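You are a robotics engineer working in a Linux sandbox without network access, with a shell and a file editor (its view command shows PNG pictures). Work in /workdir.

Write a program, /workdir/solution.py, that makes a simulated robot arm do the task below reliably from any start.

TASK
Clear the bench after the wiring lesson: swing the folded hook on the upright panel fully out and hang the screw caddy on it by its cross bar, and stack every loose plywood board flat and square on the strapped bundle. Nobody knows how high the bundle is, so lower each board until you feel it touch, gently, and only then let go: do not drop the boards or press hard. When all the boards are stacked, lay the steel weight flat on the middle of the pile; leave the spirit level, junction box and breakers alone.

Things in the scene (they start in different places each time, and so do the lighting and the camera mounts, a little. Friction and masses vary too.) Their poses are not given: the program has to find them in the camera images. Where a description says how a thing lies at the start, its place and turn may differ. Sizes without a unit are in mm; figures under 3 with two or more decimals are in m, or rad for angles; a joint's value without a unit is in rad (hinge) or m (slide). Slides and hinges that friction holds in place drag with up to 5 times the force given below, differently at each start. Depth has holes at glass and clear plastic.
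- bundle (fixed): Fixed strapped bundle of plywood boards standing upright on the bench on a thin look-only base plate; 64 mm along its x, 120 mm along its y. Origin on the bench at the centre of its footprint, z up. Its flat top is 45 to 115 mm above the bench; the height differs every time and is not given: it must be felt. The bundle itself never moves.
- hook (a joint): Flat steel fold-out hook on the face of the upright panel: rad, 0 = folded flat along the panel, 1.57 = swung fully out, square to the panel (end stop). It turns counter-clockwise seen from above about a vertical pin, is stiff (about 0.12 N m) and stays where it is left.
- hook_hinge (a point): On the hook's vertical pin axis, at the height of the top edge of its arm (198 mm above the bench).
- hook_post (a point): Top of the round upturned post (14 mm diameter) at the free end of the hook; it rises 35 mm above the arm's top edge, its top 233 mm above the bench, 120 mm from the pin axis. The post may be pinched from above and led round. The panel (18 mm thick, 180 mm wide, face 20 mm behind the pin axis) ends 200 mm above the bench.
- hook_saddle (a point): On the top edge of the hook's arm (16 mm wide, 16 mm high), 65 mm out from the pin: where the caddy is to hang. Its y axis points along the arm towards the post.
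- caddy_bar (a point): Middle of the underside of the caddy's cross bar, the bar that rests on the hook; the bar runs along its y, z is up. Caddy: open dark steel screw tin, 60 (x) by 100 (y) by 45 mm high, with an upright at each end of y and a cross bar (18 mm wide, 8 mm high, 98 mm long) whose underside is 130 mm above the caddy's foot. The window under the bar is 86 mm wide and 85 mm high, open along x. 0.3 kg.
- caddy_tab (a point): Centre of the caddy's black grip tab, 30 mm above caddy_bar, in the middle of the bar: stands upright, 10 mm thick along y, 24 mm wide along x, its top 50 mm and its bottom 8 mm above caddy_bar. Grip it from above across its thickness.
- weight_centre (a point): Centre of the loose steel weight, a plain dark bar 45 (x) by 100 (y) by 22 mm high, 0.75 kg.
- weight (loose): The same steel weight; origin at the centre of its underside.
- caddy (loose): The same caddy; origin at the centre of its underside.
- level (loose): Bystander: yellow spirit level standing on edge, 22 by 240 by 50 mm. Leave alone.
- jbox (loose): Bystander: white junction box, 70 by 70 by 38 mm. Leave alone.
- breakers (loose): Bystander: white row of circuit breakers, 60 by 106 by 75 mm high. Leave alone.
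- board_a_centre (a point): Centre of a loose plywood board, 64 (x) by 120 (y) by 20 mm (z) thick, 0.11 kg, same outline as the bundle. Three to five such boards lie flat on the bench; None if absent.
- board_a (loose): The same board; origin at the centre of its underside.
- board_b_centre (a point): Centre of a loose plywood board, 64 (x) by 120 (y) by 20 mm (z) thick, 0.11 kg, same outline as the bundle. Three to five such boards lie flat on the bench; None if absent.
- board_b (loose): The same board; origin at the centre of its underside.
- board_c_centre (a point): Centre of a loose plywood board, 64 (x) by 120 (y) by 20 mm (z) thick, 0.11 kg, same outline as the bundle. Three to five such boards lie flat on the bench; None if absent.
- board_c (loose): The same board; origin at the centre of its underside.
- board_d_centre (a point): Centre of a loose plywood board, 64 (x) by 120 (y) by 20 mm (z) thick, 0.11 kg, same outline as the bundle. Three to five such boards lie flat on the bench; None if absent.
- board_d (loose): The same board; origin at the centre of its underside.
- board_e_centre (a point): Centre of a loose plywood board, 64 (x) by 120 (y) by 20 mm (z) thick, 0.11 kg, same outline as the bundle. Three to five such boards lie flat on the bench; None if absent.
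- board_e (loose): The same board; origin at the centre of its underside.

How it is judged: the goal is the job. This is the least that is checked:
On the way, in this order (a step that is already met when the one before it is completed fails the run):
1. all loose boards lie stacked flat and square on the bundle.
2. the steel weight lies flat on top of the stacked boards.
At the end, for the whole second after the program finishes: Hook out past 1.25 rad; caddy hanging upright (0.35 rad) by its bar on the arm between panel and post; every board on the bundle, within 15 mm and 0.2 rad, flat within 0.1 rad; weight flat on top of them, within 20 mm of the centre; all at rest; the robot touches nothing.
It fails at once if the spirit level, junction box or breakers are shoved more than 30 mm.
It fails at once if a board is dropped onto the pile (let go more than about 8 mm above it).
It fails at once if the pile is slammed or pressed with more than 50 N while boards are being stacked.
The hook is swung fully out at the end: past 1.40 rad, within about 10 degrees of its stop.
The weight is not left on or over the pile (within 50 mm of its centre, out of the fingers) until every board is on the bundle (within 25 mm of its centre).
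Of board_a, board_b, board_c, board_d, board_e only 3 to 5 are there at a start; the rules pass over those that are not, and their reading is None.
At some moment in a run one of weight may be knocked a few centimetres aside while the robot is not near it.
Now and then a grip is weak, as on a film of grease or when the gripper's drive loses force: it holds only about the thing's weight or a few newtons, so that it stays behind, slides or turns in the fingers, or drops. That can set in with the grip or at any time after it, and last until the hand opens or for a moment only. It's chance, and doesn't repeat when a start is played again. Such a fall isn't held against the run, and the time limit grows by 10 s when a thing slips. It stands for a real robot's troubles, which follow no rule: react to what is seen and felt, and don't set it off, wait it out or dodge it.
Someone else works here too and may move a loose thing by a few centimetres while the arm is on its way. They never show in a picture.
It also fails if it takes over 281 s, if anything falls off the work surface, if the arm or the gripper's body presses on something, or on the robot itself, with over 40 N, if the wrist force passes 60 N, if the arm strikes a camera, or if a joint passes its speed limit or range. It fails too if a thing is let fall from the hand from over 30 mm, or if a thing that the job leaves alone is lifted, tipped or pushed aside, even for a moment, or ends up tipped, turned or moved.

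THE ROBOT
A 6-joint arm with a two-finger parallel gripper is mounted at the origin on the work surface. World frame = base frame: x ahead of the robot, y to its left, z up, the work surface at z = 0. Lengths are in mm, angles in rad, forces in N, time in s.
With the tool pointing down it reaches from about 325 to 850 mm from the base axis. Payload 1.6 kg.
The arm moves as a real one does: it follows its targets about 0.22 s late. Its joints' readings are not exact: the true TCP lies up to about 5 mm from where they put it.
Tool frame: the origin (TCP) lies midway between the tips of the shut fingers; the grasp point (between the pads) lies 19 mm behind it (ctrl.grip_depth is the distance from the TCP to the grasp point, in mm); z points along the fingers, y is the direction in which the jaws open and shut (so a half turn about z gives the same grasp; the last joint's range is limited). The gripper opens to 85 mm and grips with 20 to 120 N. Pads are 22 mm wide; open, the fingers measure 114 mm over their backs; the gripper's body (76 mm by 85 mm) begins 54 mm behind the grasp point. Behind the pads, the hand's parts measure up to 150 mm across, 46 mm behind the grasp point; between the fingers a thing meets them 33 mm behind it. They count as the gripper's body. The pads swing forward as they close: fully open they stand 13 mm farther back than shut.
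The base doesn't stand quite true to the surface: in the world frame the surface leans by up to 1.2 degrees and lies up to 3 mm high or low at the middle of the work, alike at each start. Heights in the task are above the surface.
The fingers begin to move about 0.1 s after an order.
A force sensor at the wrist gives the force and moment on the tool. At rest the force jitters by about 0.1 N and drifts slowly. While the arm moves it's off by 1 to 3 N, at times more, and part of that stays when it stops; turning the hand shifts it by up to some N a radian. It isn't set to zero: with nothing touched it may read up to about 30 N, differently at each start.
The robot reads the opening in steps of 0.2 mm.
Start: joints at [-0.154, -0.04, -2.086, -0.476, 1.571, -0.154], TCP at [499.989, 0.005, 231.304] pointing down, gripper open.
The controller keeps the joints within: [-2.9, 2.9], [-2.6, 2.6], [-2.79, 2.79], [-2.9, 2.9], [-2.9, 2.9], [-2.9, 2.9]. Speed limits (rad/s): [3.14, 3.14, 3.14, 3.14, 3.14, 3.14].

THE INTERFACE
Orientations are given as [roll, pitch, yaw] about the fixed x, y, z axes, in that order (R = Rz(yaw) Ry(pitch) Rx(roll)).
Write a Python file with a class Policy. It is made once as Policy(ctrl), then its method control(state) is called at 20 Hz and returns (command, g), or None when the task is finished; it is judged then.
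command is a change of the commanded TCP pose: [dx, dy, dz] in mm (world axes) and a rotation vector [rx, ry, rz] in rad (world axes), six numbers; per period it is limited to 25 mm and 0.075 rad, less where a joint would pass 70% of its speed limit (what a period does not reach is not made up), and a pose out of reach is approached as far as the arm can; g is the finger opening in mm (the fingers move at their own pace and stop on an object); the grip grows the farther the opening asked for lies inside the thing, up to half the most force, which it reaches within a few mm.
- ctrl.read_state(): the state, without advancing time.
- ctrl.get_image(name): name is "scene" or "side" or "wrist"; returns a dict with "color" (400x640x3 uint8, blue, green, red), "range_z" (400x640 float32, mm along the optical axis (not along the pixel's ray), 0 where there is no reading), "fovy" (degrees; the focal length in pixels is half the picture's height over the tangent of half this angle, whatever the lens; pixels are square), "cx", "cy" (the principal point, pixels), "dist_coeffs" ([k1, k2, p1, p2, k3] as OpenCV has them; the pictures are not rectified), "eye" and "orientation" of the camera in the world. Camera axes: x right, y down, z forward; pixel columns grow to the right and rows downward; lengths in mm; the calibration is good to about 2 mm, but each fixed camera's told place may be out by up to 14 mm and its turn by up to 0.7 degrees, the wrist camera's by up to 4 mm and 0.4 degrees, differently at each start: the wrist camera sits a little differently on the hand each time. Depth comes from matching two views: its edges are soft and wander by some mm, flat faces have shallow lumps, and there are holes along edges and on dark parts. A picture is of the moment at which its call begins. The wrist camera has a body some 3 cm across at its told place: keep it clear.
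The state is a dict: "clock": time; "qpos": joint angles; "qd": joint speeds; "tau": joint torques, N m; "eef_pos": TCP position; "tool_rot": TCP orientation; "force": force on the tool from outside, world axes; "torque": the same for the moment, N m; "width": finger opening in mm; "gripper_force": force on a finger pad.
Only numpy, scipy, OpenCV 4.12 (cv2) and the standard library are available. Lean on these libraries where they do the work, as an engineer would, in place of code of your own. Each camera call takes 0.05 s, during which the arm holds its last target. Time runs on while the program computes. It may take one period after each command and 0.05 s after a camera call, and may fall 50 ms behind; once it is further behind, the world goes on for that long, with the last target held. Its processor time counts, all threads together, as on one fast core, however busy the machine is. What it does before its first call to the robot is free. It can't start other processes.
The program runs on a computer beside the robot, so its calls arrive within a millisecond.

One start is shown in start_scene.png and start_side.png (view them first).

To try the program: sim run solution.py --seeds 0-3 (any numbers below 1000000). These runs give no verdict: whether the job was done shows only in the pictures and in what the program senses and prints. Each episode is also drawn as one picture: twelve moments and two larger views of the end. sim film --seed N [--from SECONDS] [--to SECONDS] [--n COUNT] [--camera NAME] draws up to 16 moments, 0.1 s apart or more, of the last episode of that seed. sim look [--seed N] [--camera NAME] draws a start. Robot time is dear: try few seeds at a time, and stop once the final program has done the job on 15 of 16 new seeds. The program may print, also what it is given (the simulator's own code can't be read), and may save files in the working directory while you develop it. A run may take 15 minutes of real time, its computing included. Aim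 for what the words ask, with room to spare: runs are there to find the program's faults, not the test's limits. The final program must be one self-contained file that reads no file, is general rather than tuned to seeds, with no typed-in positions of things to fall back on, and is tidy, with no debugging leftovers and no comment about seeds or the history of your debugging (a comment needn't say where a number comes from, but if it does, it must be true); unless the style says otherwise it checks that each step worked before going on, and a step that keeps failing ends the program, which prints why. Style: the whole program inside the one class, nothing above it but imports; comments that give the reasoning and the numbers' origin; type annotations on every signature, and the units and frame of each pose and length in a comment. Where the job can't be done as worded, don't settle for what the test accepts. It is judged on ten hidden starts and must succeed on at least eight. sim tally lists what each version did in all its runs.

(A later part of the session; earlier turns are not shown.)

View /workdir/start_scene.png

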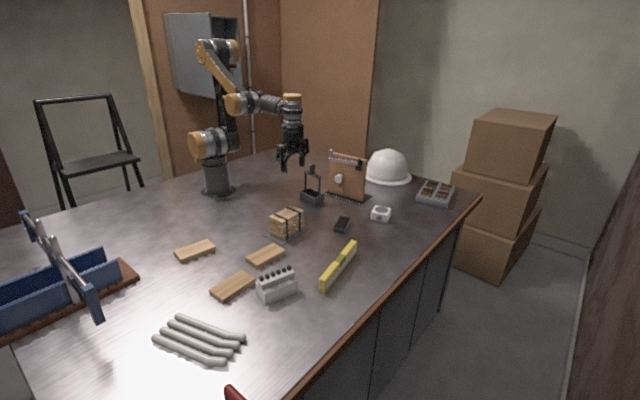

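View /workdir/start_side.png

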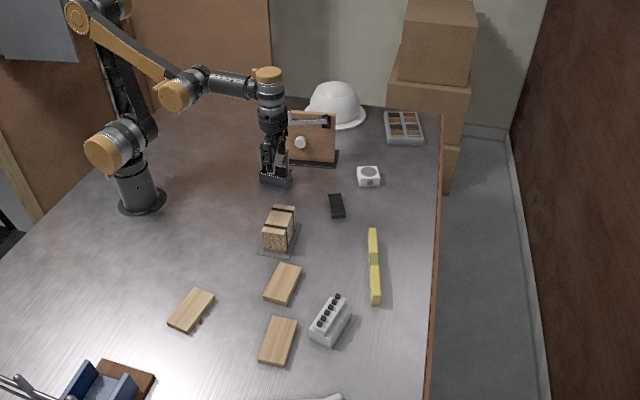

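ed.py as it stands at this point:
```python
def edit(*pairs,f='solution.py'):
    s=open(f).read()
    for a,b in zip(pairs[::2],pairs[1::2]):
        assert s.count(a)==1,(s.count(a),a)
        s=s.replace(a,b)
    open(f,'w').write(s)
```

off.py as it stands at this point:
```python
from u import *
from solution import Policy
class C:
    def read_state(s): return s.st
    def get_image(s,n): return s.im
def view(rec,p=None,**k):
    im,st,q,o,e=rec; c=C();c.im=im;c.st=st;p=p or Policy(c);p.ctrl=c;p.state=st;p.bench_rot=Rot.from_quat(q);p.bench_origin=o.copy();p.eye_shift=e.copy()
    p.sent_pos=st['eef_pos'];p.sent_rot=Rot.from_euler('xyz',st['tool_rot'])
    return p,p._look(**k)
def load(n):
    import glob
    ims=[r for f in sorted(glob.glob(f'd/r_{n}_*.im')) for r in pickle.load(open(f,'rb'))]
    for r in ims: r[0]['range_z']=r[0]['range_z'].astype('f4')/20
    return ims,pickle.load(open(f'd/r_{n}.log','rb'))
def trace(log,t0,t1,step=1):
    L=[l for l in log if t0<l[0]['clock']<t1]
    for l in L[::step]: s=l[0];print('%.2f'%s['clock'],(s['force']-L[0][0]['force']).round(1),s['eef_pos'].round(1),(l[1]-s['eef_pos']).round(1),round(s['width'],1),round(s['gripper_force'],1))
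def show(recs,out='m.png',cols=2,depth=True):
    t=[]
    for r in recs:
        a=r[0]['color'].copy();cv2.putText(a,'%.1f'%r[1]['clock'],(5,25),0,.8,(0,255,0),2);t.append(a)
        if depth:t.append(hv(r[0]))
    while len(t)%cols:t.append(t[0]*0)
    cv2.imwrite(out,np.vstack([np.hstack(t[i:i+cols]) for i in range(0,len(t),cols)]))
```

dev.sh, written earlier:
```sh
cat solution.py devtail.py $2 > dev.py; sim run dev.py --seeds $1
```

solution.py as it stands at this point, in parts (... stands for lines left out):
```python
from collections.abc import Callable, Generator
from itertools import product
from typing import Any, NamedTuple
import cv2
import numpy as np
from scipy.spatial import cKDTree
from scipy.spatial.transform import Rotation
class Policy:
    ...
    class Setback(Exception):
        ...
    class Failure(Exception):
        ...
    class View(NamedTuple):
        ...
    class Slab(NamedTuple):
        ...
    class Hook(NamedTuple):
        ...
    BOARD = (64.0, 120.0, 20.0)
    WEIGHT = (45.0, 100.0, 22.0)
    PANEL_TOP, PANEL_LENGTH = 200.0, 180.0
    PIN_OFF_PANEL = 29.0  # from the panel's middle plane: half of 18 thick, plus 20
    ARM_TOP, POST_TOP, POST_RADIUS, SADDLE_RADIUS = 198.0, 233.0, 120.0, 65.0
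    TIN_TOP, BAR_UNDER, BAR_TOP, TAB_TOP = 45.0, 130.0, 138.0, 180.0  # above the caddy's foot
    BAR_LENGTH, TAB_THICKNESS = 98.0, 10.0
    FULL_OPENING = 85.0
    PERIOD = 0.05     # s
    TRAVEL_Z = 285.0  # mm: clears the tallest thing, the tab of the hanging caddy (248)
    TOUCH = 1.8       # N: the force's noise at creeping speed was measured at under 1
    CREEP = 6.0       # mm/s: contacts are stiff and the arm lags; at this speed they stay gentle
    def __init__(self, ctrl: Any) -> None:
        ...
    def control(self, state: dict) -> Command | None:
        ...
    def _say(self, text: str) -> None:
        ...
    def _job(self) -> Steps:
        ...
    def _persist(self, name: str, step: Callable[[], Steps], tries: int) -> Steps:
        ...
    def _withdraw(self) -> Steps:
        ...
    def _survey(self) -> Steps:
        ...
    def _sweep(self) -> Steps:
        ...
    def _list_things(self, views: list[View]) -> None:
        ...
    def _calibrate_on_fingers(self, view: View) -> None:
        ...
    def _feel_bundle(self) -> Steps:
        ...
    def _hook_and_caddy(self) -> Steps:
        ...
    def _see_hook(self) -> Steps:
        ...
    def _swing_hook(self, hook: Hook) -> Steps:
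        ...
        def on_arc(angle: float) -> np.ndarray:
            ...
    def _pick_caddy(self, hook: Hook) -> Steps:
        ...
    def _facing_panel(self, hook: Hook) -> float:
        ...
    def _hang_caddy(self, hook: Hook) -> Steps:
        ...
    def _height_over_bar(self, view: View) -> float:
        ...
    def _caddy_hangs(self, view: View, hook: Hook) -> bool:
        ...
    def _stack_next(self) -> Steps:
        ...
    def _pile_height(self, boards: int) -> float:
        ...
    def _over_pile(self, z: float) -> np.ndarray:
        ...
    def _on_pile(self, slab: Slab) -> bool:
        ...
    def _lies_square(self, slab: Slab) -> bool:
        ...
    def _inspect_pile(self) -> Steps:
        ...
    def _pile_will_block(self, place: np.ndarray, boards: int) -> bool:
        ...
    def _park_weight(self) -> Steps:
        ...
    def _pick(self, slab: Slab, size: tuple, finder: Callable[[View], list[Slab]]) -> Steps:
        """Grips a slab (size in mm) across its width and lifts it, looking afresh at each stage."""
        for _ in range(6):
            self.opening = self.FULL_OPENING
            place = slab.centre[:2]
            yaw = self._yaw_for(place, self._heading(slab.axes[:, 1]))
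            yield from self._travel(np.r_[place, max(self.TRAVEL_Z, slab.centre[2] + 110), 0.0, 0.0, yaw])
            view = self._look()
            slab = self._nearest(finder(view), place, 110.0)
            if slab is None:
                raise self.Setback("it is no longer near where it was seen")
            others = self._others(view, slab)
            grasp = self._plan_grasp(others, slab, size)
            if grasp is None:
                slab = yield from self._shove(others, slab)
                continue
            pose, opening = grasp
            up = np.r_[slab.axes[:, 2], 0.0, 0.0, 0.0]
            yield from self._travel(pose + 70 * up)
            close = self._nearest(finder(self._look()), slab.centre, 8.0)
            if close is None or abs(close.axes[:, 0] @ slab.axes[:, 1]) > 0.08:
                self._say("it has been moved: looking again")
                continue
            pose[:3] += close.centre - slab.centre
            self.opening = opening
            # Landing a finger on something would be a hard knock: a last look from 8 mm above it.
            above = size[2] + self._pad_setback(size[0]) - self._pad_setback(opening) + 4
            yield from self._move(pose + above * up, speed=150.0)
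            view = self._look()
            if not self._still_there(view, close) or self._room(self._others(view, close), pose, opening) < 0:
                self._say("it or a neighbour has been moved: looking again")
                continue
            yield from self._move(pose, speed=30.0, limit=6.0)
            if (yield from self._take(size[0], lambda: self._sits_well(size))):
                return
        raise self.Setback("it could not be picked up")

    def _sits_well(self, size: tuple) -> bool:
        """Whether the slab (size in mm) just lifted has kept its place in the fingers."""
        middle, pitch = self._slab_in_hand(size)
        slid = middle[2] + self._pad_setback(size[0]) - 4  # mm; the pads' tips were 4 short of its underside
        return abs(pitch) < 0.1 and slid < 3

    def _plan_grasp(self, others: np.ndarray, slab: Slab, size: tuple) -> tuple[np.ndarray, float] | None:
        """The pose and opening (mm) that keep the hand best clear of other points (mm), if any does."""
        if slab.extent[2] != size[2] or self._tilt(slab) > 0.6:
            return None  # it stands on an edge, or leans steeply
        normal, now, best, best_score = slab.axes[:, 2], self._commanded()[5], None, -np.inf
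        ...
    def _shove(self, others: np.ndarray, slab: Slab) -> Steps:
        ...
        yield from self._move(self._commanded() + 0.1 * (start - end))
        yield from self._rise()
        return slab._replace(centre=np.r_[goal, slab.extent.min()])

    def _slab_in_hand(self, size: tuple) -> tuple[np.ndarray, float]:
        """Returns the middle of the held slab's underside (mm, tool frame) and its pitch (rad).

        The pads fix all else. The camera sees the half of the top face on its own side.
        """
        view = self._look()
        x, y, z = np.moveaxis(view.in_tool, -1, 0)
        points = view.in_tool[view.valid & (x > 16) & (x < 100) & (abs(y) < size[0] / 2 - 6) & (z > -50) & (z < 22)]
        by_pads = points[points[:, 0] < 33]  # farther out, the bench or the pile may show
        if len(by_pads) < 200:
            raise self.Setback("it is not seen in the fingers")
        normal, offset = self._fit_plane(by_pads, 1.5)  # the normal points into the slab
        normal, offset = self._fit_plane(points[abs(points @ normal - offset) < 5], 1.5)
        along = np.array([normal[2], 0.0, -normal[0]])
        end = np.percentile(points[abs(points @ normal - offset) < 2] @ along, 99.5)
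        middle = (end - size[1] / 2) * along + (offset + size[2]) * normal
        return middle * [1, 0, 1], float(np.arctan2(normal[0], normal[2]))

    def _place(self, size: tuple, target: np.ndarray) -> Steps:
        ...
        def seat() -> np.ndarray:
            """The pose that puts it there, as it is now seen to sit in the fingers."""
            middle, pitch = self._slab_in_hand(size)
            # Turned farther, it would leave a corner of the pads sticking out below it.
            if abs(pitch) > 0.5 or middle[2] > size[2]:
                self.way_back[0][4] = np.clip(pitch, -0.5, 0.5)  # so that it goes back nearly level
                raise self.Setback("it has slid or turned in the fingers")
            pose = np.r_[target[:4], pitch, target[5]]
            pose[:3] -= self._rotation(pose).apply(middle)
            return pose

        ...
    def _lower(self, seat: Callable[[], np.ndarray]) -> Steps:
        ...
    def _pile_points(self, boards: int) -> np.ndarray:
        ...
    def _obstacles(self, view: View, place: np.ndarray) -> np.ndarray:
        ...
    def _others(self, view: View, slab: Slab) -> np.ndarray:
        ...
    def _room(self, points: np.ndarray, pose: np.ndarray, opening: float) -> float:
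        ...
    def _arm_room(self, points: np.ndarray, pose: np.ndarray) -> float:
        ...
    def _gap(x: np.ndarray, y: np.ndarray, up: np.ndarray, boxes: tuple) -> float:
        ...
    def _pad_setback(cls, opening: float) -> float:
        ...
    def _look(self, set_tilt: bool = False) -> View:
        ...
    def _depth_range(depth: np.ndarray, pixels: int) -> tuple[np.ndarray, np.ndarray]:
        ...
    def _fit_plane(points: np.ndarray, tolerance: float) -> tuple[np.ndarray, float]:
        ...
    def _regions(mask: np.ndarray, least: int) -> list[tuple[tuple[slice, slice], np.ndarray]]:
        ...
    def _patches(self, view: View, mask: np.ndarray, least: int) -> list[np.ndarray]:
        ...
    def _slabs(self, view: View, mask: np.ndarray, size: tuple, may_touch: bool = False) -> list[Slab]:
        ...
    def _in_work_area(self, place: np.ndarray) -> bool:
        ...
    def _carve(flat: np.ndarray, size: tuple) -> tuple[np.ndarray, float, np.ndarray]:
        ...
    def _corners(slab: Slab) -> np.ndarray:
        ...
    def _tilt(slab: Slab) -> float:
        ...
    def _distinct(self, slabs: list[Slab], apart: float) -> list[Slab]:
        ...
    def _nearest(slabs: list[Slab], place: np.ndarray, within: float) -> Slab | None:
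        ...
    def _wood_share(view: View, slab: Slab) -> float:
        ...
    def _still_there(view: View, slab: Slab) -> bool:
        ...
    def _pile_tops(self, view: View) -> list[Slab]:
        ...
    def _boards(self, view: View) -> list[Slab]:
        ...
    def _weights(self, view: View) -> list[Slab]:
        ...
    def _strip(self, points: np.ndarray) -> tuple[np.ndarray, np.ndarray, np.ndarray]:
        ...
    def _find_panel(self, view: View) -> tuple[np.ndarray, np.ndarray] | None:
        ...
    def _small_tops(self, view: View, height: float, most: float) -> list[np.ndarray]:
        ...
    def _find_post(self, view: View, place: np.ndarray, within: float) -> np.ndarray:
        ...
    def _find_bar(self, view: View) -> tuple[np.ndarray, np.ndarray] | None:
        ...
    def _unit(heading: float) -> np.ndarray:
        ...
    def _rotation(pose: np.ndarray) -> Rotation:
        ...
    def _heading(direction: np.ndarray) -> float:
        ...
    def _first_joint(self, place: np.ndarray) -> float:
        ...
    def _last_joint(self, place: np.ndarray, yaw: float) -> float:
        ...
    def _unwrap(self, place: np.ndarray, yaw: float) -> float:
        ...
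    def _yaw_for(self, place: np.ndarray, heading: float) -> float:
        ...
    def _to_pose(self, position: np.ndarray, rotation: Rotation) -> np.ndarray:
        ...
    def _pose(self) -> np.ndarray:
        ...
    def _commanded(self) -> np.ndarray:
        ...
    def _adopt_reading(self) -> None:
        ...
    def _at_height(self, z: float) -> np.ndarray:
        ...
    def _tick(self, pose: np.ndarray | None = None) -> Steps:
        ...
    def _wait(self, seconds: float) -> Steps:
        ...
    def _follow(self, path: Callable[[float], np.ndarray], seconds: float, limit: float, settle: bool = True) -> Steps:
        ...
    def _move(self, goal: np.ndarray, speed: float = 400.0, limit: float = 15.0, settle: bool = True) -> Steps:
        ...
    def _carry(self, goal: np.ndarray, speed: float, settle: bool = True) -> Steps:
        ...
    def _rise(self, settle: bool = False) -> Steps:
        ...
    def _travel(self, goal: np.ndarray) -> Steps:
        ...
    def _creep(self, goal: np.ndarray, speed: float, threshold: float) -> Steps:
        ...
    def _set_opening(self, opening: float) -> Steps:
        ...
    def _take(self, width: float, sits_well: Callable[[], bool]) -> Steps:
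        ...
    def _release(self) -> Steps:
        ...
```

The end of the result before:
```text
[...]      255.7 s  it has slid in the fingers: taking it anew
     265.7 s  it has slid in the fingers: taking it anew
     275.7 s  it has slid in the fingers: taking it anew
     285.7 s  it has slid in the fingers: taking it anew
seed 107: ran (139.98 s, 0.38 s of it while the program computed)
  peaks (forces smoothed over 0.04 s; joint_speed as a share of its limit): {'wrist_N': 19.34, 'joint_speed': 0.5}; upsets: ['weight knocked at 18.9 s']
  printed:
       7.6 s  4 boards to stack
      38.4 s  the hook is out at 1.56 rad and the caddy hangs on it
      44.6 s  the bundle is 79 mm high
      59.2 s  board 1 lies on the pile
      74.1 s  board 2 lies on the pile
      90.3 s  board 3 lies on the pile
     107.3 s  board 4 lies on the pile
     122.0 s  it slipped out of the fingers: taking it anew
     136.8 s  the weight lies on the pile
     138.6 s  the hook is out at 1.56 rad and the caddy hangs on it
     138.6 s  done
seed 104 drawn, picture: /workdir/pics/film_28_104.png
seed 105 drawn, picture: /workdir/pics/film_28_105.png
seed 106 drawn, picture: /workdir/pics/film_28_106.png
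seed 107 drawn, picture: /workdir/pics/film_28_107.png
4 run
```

```bash
cd /workdir; sim film --seed 104 --from 156 --to 163 --n 8 --camera side; sim film --seed 106 --from 120 --to 125 --n 8 --camera wrist; sim film --seed 102 --from 47 --to 76 --n 12 --camera wrist;  sim film --seed 104 --from 156 --to 163 --n 8 --camera wrist
```

```text
picture: /workdir/pics/part_5_104.png
picture: /workdir/pics/part_6_106.png
picture: /workdir/pics/part_7_102.png
picture: /workdir/pics/part_8_104.png
```

View /workdir/pics/part_5_104.png

View /workdir/pics/part_6_106.png

View /workdir/pics/part_7_102.png

View /workdir/pics/part_8_104.png

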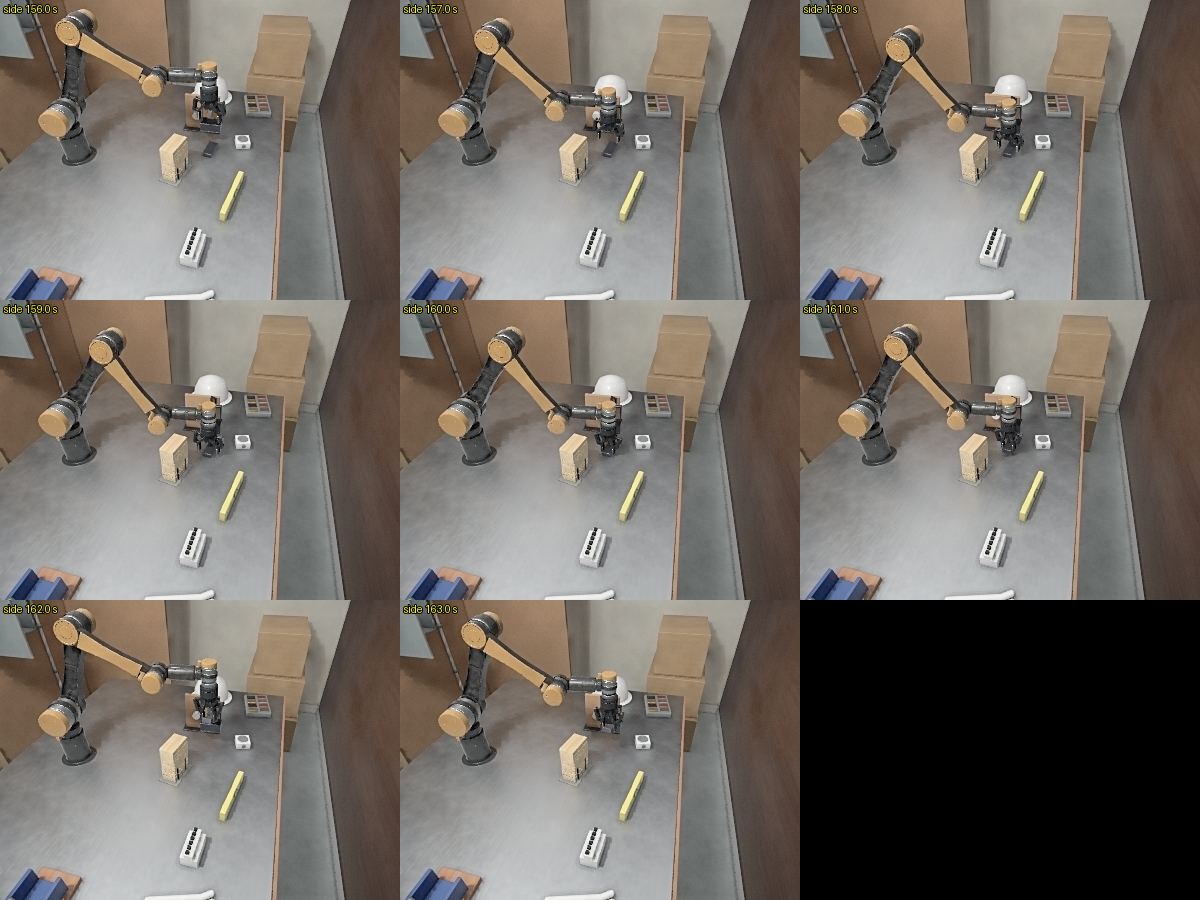

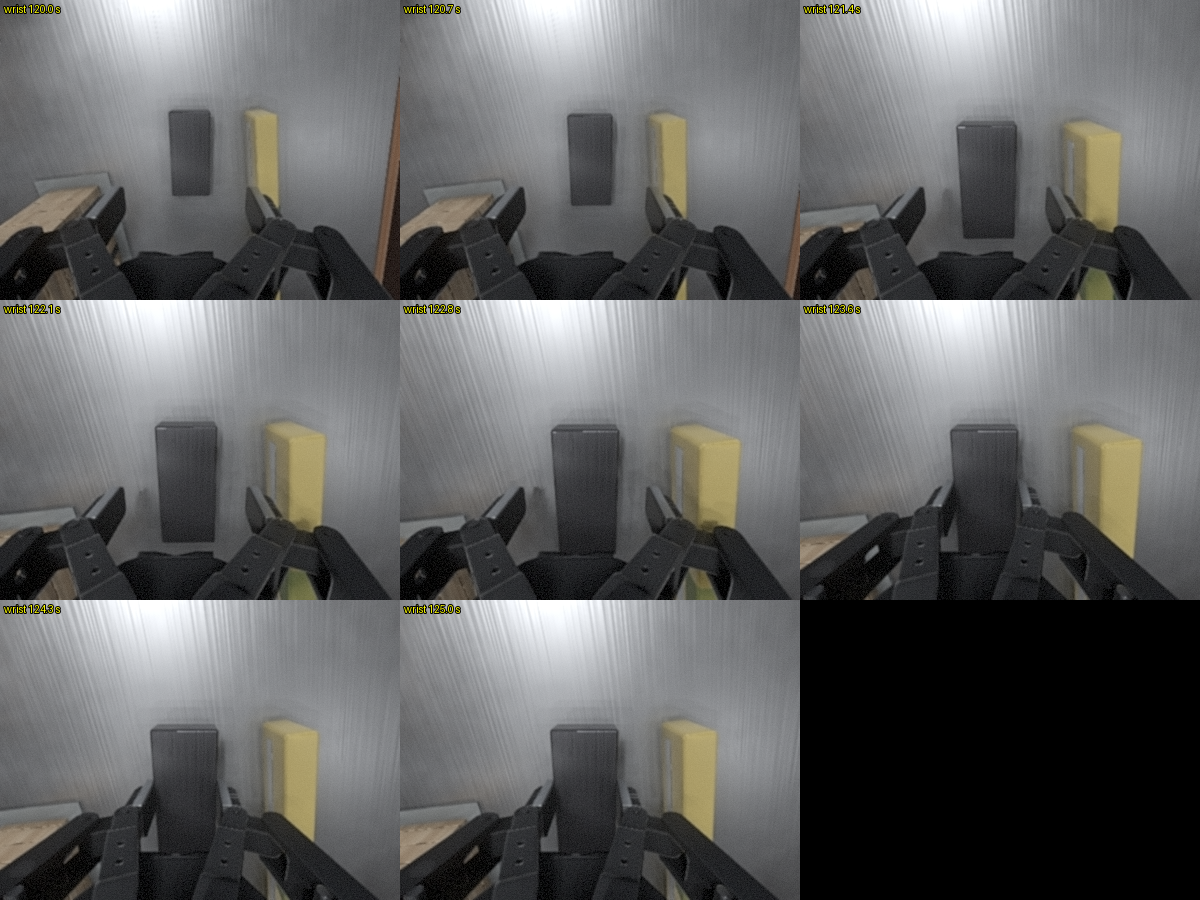

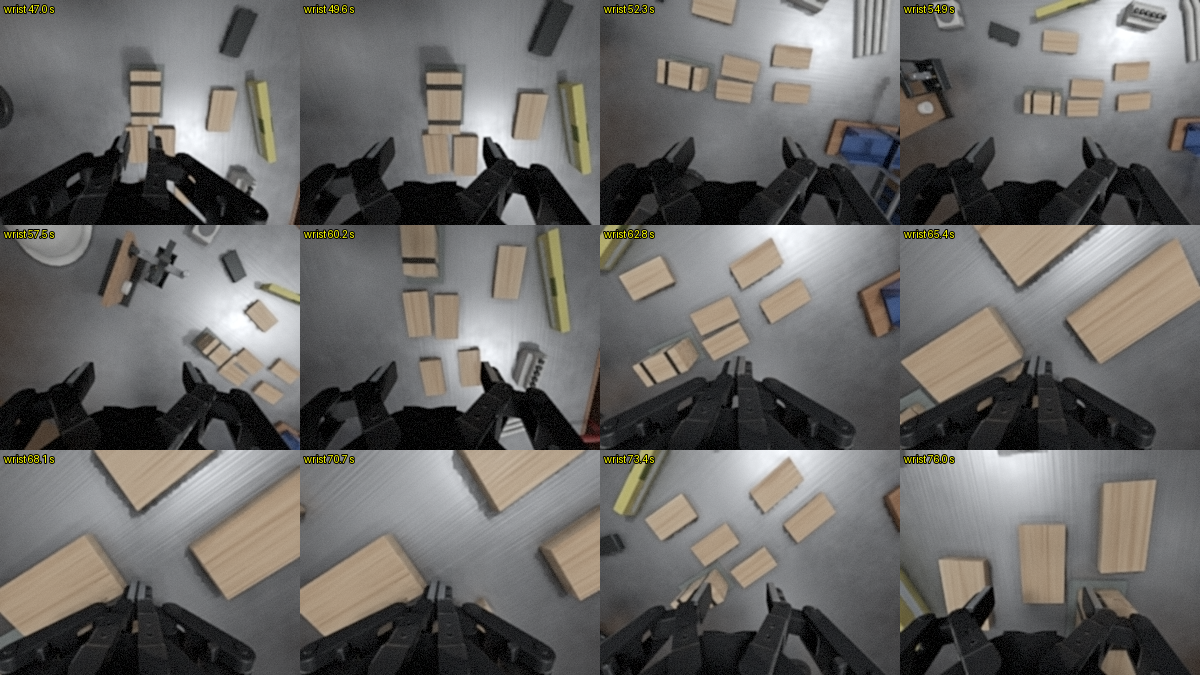

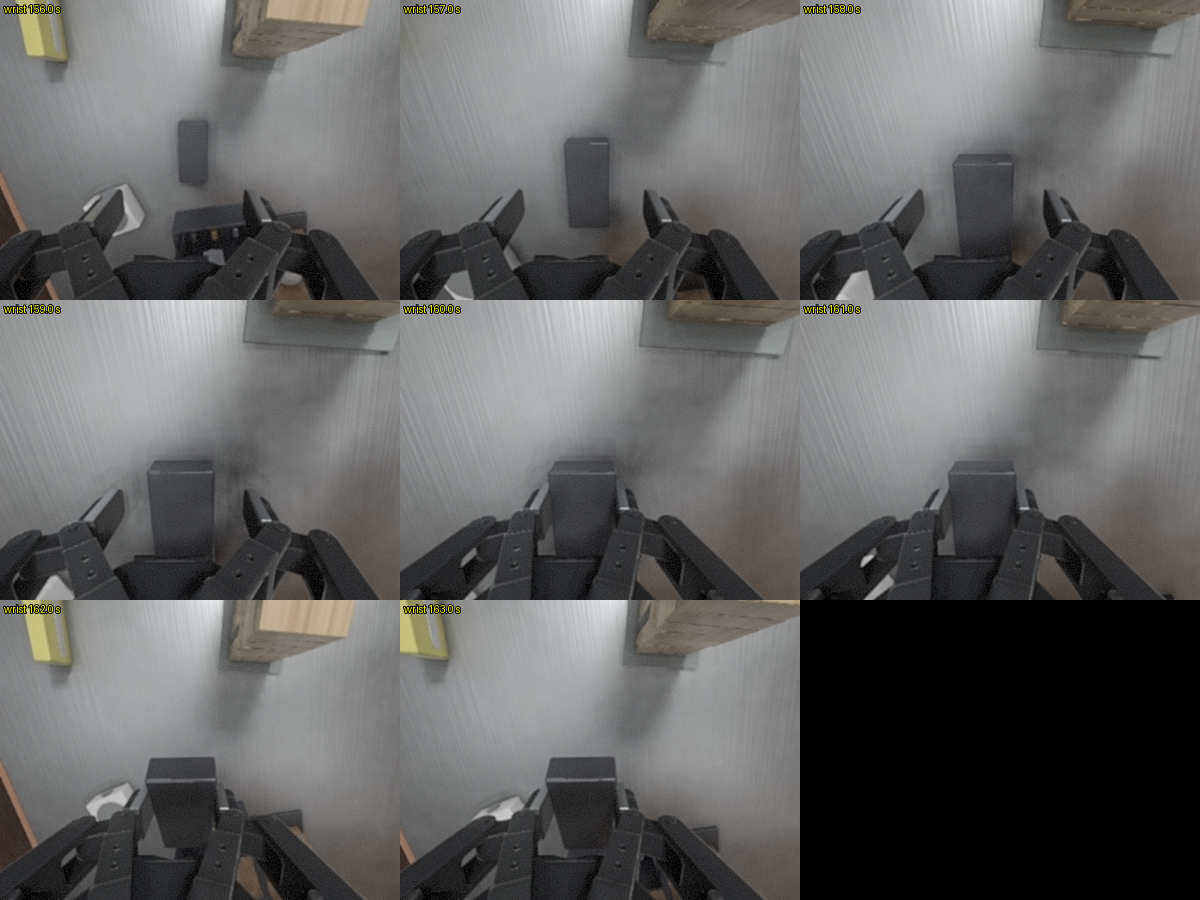

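```bash
cd /workdir; python3 - <<'E'
from ed import edit
edit('''            if (yield from self._take(size[0], lambda: self._sits_well(size))):
                return
''','''            depth = (pose[:3] - close.centre) @ up[:3] + size[2]
            if (yield from self._take(size[0], lambda: self._sits_well(size, depth))):
                way_out = self._way_out(others, close, opening)
                if way_out.any():
                    yield from self._carry(self._commanded() + way_out, 80.0)
                return
''',
'''    def _sits_well(self, size: tuple) -> bool:
        """Whether the slab (size in mm) just lifted has kept its place in the fingers."""
        middle, pitch = self._slab_in_hand(size)
        slid = middle[2] + self._pad_setback(size[0]) - 4  # mm; the pads' tips were 4 short of its underside
        return abs(pitch) < 0.1 and slid < 3
''','''    def _sits_well(self, size: tuple, depth: float) -> bool:
        """Whether the slab (size in mm) just lifted is still level, its underside depth mm beyond the TCP."""
        middle, pitch = self._slab_in_hand(size)
        return abs(pitch) < 0.15 and middle[2] < depth + 4

    def _way_out(self, others: np.ndarray, slab: Slab, opening: float) -> np.ndarray:
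        """The least sideways change of pose after which the slab just lifted can rise freely.

        Its ends stick out of the hand, and may lie under the hook's arm or hard by the pile.
        """
        higher = others[others[:, 2] > slab.centre[2] + 6]
        for distance, heading in product((0, 20, 40, 60, 80), np.arange(12) * np.pi / 6):
            shift = np.r_[distance * self._unit(heading), 0.0, 0.0, 0.0, 0.0]
            beside = abs((higher - slab.centre - shift[:3])[:, :2] @ slab.axes[:2, :2]) - slab.extent[:2] / 2
            if (np.count_nonzero(beside.max(axis=1) < 10) < 3
                    and (distance == 0 or self._room(others, self._commanded() + shift, opening) > 3)):
                return shift
        return np.zeros(6)
''')
E
sh dev.sh 104,106
```

```text
seed 104: stopped at 167.35 s: the arm or the gripper's body pressed on something with over 40 N (arm wrist2 on hook_c2) (167.35 s, 0.41 s of it while the program computed)
  peaks (forces smoothed over 0.04 s; joint_speed as a share of its limit): {'wrist_N': 18.83, 'joint_speed': 0.58}; upsets: ['weight knocked at 29.8 s']
  printed:
       7.5 s  5 boards to stack
      40.5 s  the hook is out at 1.56 rad and the caddy hangs on it
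      47.3 s  the bundle is 71 mm high
      61.9 s  board 1 lies on the pile
      76.1 s  board 2 lies on the pile
      91.1 s  board 3 lies on the pile
     109.3 s  board 4 lies on the pile
     125.7 s  board 5 lies on the pile
     143.4 s  it has slid in the fingers: taking it anew
     159.7 s  stacking: it has slid or turned in the fingers
seed 106: ran (118.11 s, 0.51 s of it while the program computed)
  peaks (forces smoothed over 0.04 s; joint_speed as a share of its limit): {'wrist_N': 18.02, 'joint_speed': 0.44}; upsets: ['weight knocked at 52.4 s']
  printed:
       7.6 s  3 boards to stack
      38.7 s  the hook is out at 1.55 rad and the caddy hangs on it
      45.6 s  the bundle is 112 mm high
      60.2 s  board 1 lies on the pile
      75.5 s  board 2 lies on the pile
      91.8 s  board 3 lies on the pile
     114.7 s  the weight lies on the pile
     116.7 s  the hook is out at 1.55 rad and the caddy hangs on it
     116.7 s  done
    saved d/r_22630729
seed 104 drawn, picture: /workdir/pics/film_30_104.png
seed 106 drawn, picture: /workdir/pics/film_30_106.png
2 run
```

```bash
cd /workdir; sim film --seed 104 --from 142 --to 167.3 --n 16 --camera wrist;sim film --seed 104 --from 153 --to 167.3 --n 12 --camera scene
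```

View /workdir/pics/film_30_104.png

```text
picture: /workdir/pics/part_9_104.png
picture: /workdir/pics/part_10_104.png
```

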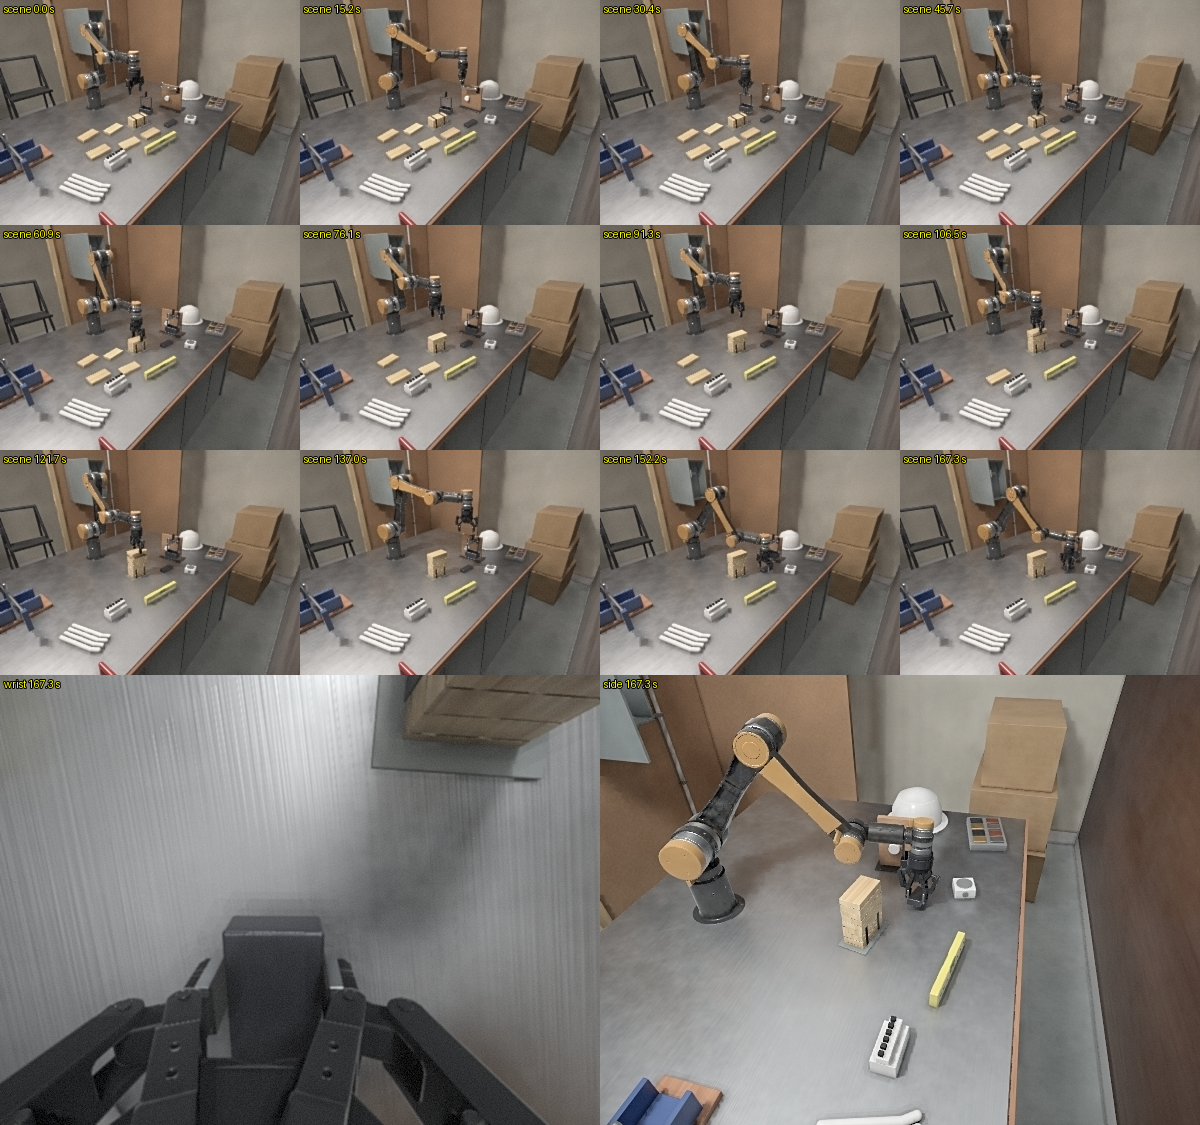

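View /workdir/pics/part_9_104.png

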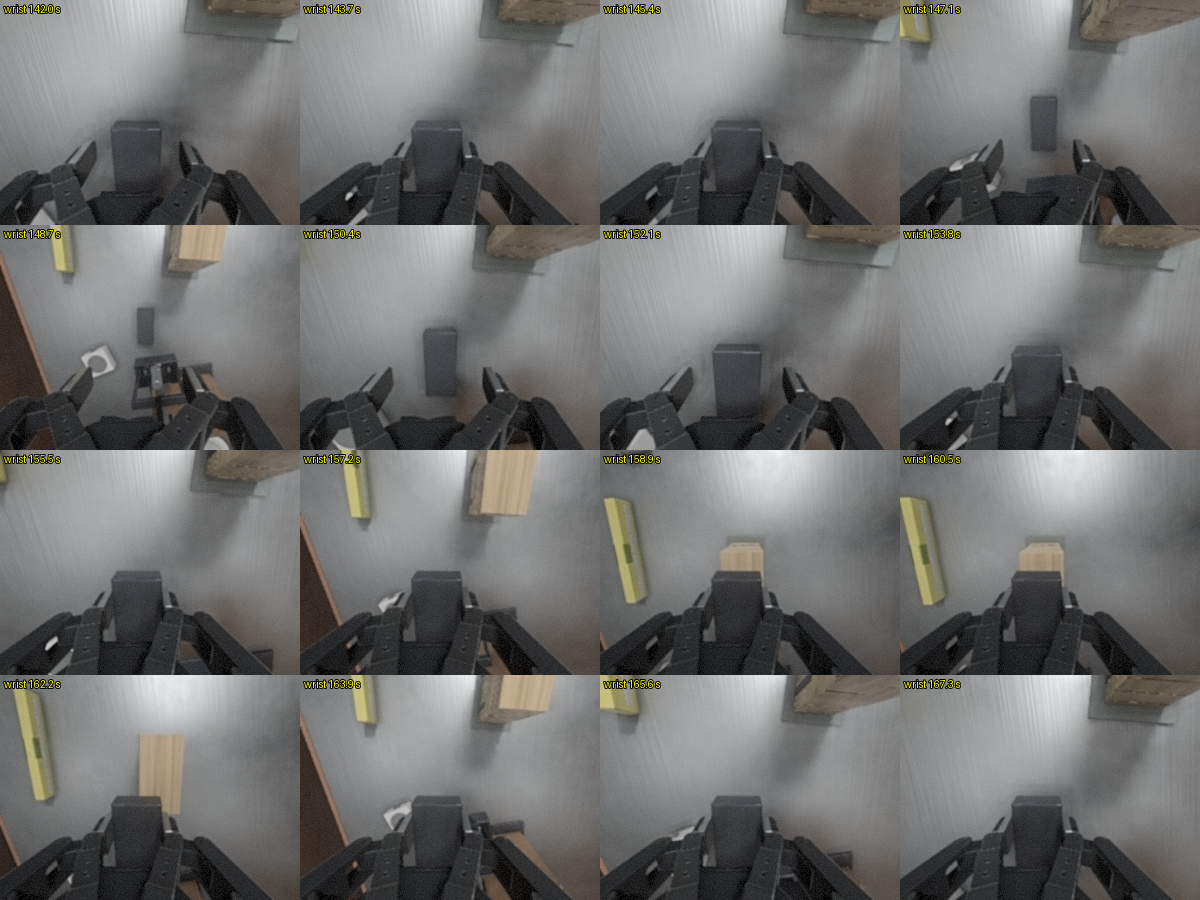

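```bash
cd /workdir; python3 - <<'E'
from ed import edit
edit('''        The pads fix all else. The camera sees the half of the top face on its own side.
''','''        The pads fix all else. The camera sees its top between the fingers, and out to the near end.
''',
'''        points = view.in_tool[view.valid & (x > 16) & (x < 100) & (abs(y) < size[0] / 2 - 6) & (z > -50) & (z < 22)]
        by_pads = points[points[:, 0] < 33]  # farther out, the bench or the pile may show
''','''        points = view.in_tool[view.valid & (x > -25) & (x < 100) & (abs(y) < size[0] / 2 - 8) & (z > -45) & (z < 15)]
        by_pads = points[points[:, 0] < 18]  # farther out, its end face, the bench or the pile may show
''',
'''                self.way_back[0][4] = np.clip(pitch, -0.5, 0.5)  # so that it goes back nearly level
''','')
E
cat > a10.py <<'E'
from off import *
for n in('22630729','22514862','22559616'):
  a,l=load(n);o=[]
  for r in a:
    w=r[1]['width']
    if r[1]['gripper_force']>30 and w>40:
      p,v=view(r);m,pi=p._slab_in_hand(p.BOARD if w>55 else p.WEIGHT);o.append((round(w),round(float(m[0]),1),round(float(m[2]),1),round(pi,3)))
  print(o)
E
python3 a10.py; sh dev.sh 104
```

```text
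[(63, 24.0, -1.9, -0.004), (63, 23.9, -1.9, -0.004), (63, 23.9, -1.9, -0.005), (63, 23.9, -1.8, -0.005), (63, 23.9, -1.9, -0.005), (63, 23.9, -1.8, -0.008), (63, -0.4, -1.8, -0.005), (63, -0.5, -1.9, -0.005), (63, -0.5, -1.9, -0.004), (63, -0.4, -1.9, -0.004), (63, -0.5, -1.9, -0.005), (63, -0.5, -1.9, -0.009), (63, 0.1, -1.8, -0.004), (63, 0.1, -1.9, -0.004), (63, 0.1, -1.9, -0.005), (63, 0.1, -1.9, -0.004), (63, 0.1, -1.9, -0.005), (63, 0.1, -1.9, -0.007), (44, -0.8, 1.8, -0.007), (44, -0.8, 1.8, -0.007), (44, -0.8, 1.7, -0.006), (44, -0.8, 1.7, -0.007), (44, -0.8, 1.7, -0.006), (44, -0.8, 1.7, -0.012)]
[(63, 0.2, -2.1, -0.0), (63, 0.3, -2.0, 0.001), (63, 0.3, -2.1, 0.001), (63, 0.3, -2.1, 0.001), (63, 0.2, -2.2, -0.0), (63, 0.2, -2.2, -0.002), (63, 0.0, -2.0, 0.003), (63, -0.0, -2.1, 0.002), (63, -0.0, -2.1, 0.001), (63, 0.0, -2.0, 0.002), (63, 0.0, -2.0, 0.002), (63, 0.0, -2.1, 0.001), (63, 0.3, -2.0, 0.004), (63, 0.3, -2.1, 0.004), (63, 0.3, -2.1, 0.004), (63, 0.3, -2.1, 0.004), (63, 0.3, -2.1, 0.004), (63, 0.3, -2.1, 0.003), (43, 49.0, 2.8, -0.025), (43, -0.3, 1.7, -0.003), (43, -0.2, 1.6, -0.001), (43, -0.3, 1.6, -0.002), (43, -0.3, 1.6, -0.002), (43, -0.3, 1.6, -0.007), (63, -0.1, -1.9, 0.002), (63, -0.1, -2.0, 0.002), (63, -0.1, -1.9, 0.003), (63, -0.2, -2.0, 0.001), (63, -0.1, -1.9, 0.003), (63, -0.1, -2.0, 0.003), (62, -0.0, 3.9, 0.004), (63, 0.1, -2.1, 0.002), (63, 0.2, -2.1, 0.002), (63, 0.1, -2.2, 0.004), (63, 0.1, -2.2, 0.003), (63, 0.1, -2.2, 0.002), (63, 0.0, -2.2, 0.001), (44, 0.1, 1.8, 0.001), (44, 0.0, 1.7, 0.0), (44, -0.1, 1.7, 0.001), (44, 0.1, 1.7, 0.001), (44, -0.1, 1.7, -0.0), (44, -0.0, 1.7, -0.002)]
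[(63, -0.7, -2.0, -0.006), (63, -0.7, -2.0, -0.005), (63, -0.3, -1.9, -0.003), (63, -0.2, -1.9, -0.002), (63, -0.1, -1.9, -0.003), (63, -0.2, -2.0, -0.004), (63, -0.2, -1.9, -0.003), (63, -0.4, -2.0, -0.008), (63, -0.4, -1.9, -0.006), (63, -0.4, -1.9, -0.005), (63, -0.4, -1.8, -0.005), (63, -0.4, -1.7, -0.005), (63, -0.5, -1.7, -0.005), (63, -0.5, -1.7, -0.006), (63, -0.4, -1.7, -0.004), (63, -0.5, -1.8, -0.01), (63, -0.4, -1.9, -0.005), (63, -0.4, -1.9, -0.005), (63, -0.4, -2.0, -0.005), (63, -0.4, -2.0, -0.006), (63, -0.4, -2.0, -0.005), (63, -0.4, -2.0, -0.01), (44, -13.2, 1.8, -0.004), (44, -13.1, 1.8, -0.005), (44, -13.2, 1.7, -0.004), (44, -13.1, 1.7, -0.006), (44, -13.1, 1.7, -0.004), (44, -13.3, 1.6, -0.011)]
seed 104: ran (159.83 s, 0.53 s of it while the program computed)
  peaks (forces smoothed over 0.04 s; joint_speed as a share of its limit): {'wrist_N': 17.91, 'joint_speed': 0.57}; upsets: ['weight knocked at 29.8 s']
  printed:
       7.5 s  5 boards to stack
      40.6 s  the hook is out at 1.56 rad and the caddy hangs on it
      47.4 s  the bundle is 71 mm high
      61.9 s  board 1 lies on the pile
      76.2 s  board 2 lies on the pile
      91.2 s  board 3 lies on the pile
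     109.4 s  board 4 lies on the pile
     125.8 s  board 5 lies on the pile
     153.4 s  the weight lies on the pile
     158.4 s  the hook is out at 1.56 rad and the caddy hangs on it
     158.4 s  done
    saved d/r_22649794
seed 104 drawn, picture: /workdir/pics/film_31_104.png
1 run
```

```bash
cd /workdir; python3 - <<'E'
from ed import edit
edit('''        end = np.percentile(points[abs(points @ normal - offset) < 2] @ along, 99.5)
''','''        spans = np.sort(points[abs(points @ normal - offset) < 2] @ along)
        # Whatever lies in the same plane beyond a gap is a neighbour.
        gaps = np.flatnonzero((np.diff(spans) > 4) & (spans[1:] > 18))
        end = np.percentile(spans[:gaps[0] + 1] if len(gaps) else spans, 99.7)
''')
E
python3 a10.py | grep -o "(4[34], [^)]*)" | tr '\n' ' '; md5sum solution.py; sim run solution.py --seeds 200-203 > g1.txt; sim run solution.py --seeds 204-207 > g2.txt; cat g1.txt g2.txt | grep -v "lies on the pile\|drawn"
```

```text
(44, -0.6, 1.8, -0.007) (44, -0.6, 1.8, -0.007) (44, -0.7, 1.7, -0.006) (44, -0.6, 1.7, -0.007) (44, -0.7, 1.7, -0.006) (44, -0.7, 1.7, -0.012) (43, -0.5, 1.6, -0.025) (43, -0.1, 1.7, -0.003) (43, 0.0, 1.6, -0.001) (43, -0.1, 1.6, -0.002) (43, -0.1, 1.6, -0.002) (43, -0.1, 1.6, -0.007) (44, 0.2, 1.8, 0.001) (44, 0.1, 1.7, 0.0) (44, 0.1, 1.7, 0.001) (44, 0.1, 1.7, 0.001) (44, 0.1, 1.7, -0.0) (44, 0.1, 1.7, -0.002) (44, -13.1, 1.8, -0.004) (44, -13.0, 1.8, -0.005) (44, -13.0, 1.7, -0.004) (44, -12.9, 1.7, -0.006) (44, -13.0, 1.7, -0.004) (44, -13.2, 1.6, -0.011) be1718cecaaf62044b4bcaca080dda3c  solution.py
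seed 200: ran (184.2 s, 0.65 s of it while the program computed)
  peaks (forces smoothed over 0.04 s; joint_speed as a share of its limit): {'wrist_N': 19.13, 'joint_speed': 0.47}
  printed:
       7.6 s  5 boards to stack
      39.0 s  the hook is out at 1.57 rad and the caddy hangs on it
      45.2 s  the bundle is 85 mm high
      53.0 s  it has slid in the fingers: taking it anew
     141.3 s  moved the weight to where the pile will not block the arm
     182.8 s  the hook is out at 1.56 rad and the caddy hangs on it
     182.8 s  done
seed 201: ran (134.69 s, 0.34 s of it while the program computed)
  peaks (forces smoothed over 0.04 s; joint_speed as a share of its limit): {'wrist_N': 15.87, 'joint_speed': 0.45}; upsets: ['weight knocked at 42.3 s']
  printed:
       7.5 s  4 boards to stack
      39.3 s  the hook is out at 1.56 rad and the caddy hangs on it
      45.6 s  the bundle is 93 mm high
     133.3 s  the hook is out at 1.56 rad and the caddy hangs on it
     133.3 s  done
seed 202: ran (141.06 s, 0.36 s of it while the program computed)
  peaks (forces smoothed over 0.04 s; joint_speed as a share of its limit): {'wrist_N': 17.31, 'joint_speed': 0.5}; upsets: ['weight knocked at 21.2 s']
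  printed:
       7.5 s  4 boards to stack
      39.9 s  the hook is out at 1.55 rad and the caddy hangs on it
      46.4 s  the bundle is 66 mm high
     139.7 s  the hook is out at 1.55 rad and the caddy hangs on it
     139.7 s  done
seed 203: ran (132.62 s, 0.32 s of it while the program computed)
  peaks (forces smoothed over 0.04 s; joint_speed as a share of its limit): {'wrist_N': 16.86, 'joint_speed': 0.43}; upsets: ['weight knocked at 25.6 s', 'board_a was moved 23 mm at 42.6 s']
  printed:
       7.6 s  3 boards to stack
      39.3 s  the hook is out at 1.56 rad and the caddy hangs on it
      45.0 s  the bundle is 67 mm high
      47.1 s  it cannot be gripped as it lies: pushing it clear
     131.3 s  the hook is out at 1.56 rad and the caddy hangs on it
     131.3 s  done
4 run
seed 204: ran (122.0 s, 0.4 s of it while the program computed)
  peaks (forces smoothed over 0.04 s; joint_speed as a share of its limit): {'wrist_N': 17.28, 'joint_speed': 0.44}; upsets: ['weight knocked at 54.8 s']
  printed:
       7.5 s  3 boards to stack
      41.0 s  the hook is out at 1.56 rad and the caddy hangs on it
      48.5 s  the bundle is 119 mm high
     120.7 s  the hook is out at 1.55 rad and the caddy hangs on it
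     120.7 s  done
seed 205: ran (117.07 s, 0.38 s of it while the program computed)
  peaks (forces smoothed over 0.04 s; joint_speed as a share of its limit): {'wrist_N': 19.26, 'joint_speed': 0.47}; upsets: ['weight knocked at 48.5 s', 'board_a was moved 21 mm at 62.5 s']
  printed:
       7.6 s  3 boards to stack
      38.1 s  the hook is out at 1.55 rad and the caddy hangs on it
      45.2 s  the bundle is 74 mm high
     115.7 s  the hook is out at 1.55 rad and the caddy hangs on it
     115.7 s  done
seed 206: ran (171.84 s, 0.59 s of it while the program computed)
  peaks (forces smoothed over 0.04 s; joint_speed as a share of its limit): {'wrist_N': 16.19, 'joint_speed': 0.57}; upsets: ['weight knocked at 56.6 s', 'board_a was moved 22 mm at 63.6 s']
  printed:
       7.6 s  4 boards to stack
      40.3 s  the hook is out at 1.55 rad and the caddy hangs on it
      46.6 s  the bundle is 107 mm high
      64.4 s  it has been moved: looking again
     109.8 s  it slipped out of the fingers: taking it anew
     129.3 s  moved the weight to where the pile will not block the arm
     170.5 s  the hook is out at 1.55 rad and the caddy hangs on it
     170.5 s  done
seed 207: ran (120.0 s, 0.35 s of it while the program computed)
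  peaks (forces smoothed over 0.04 s; joint_speed as a share of its limit): {'wrist_N': 18.58, 'joint_speed': 0.53}; upsets: ['weight knocked at 8.2 s', 'board_a was moved 16 mm at 48.8 s']
  printed:
       7.6 s  3 boards to stack
      39.1 s  the hook is out at 1.57 rad and the caddy hangs on it
      45.7 s  the bundle is 102 mm high
     118.7 s  the hook is out at 1.56 rad and the caddy hangs on it
     118.7 s  done
4 run
```

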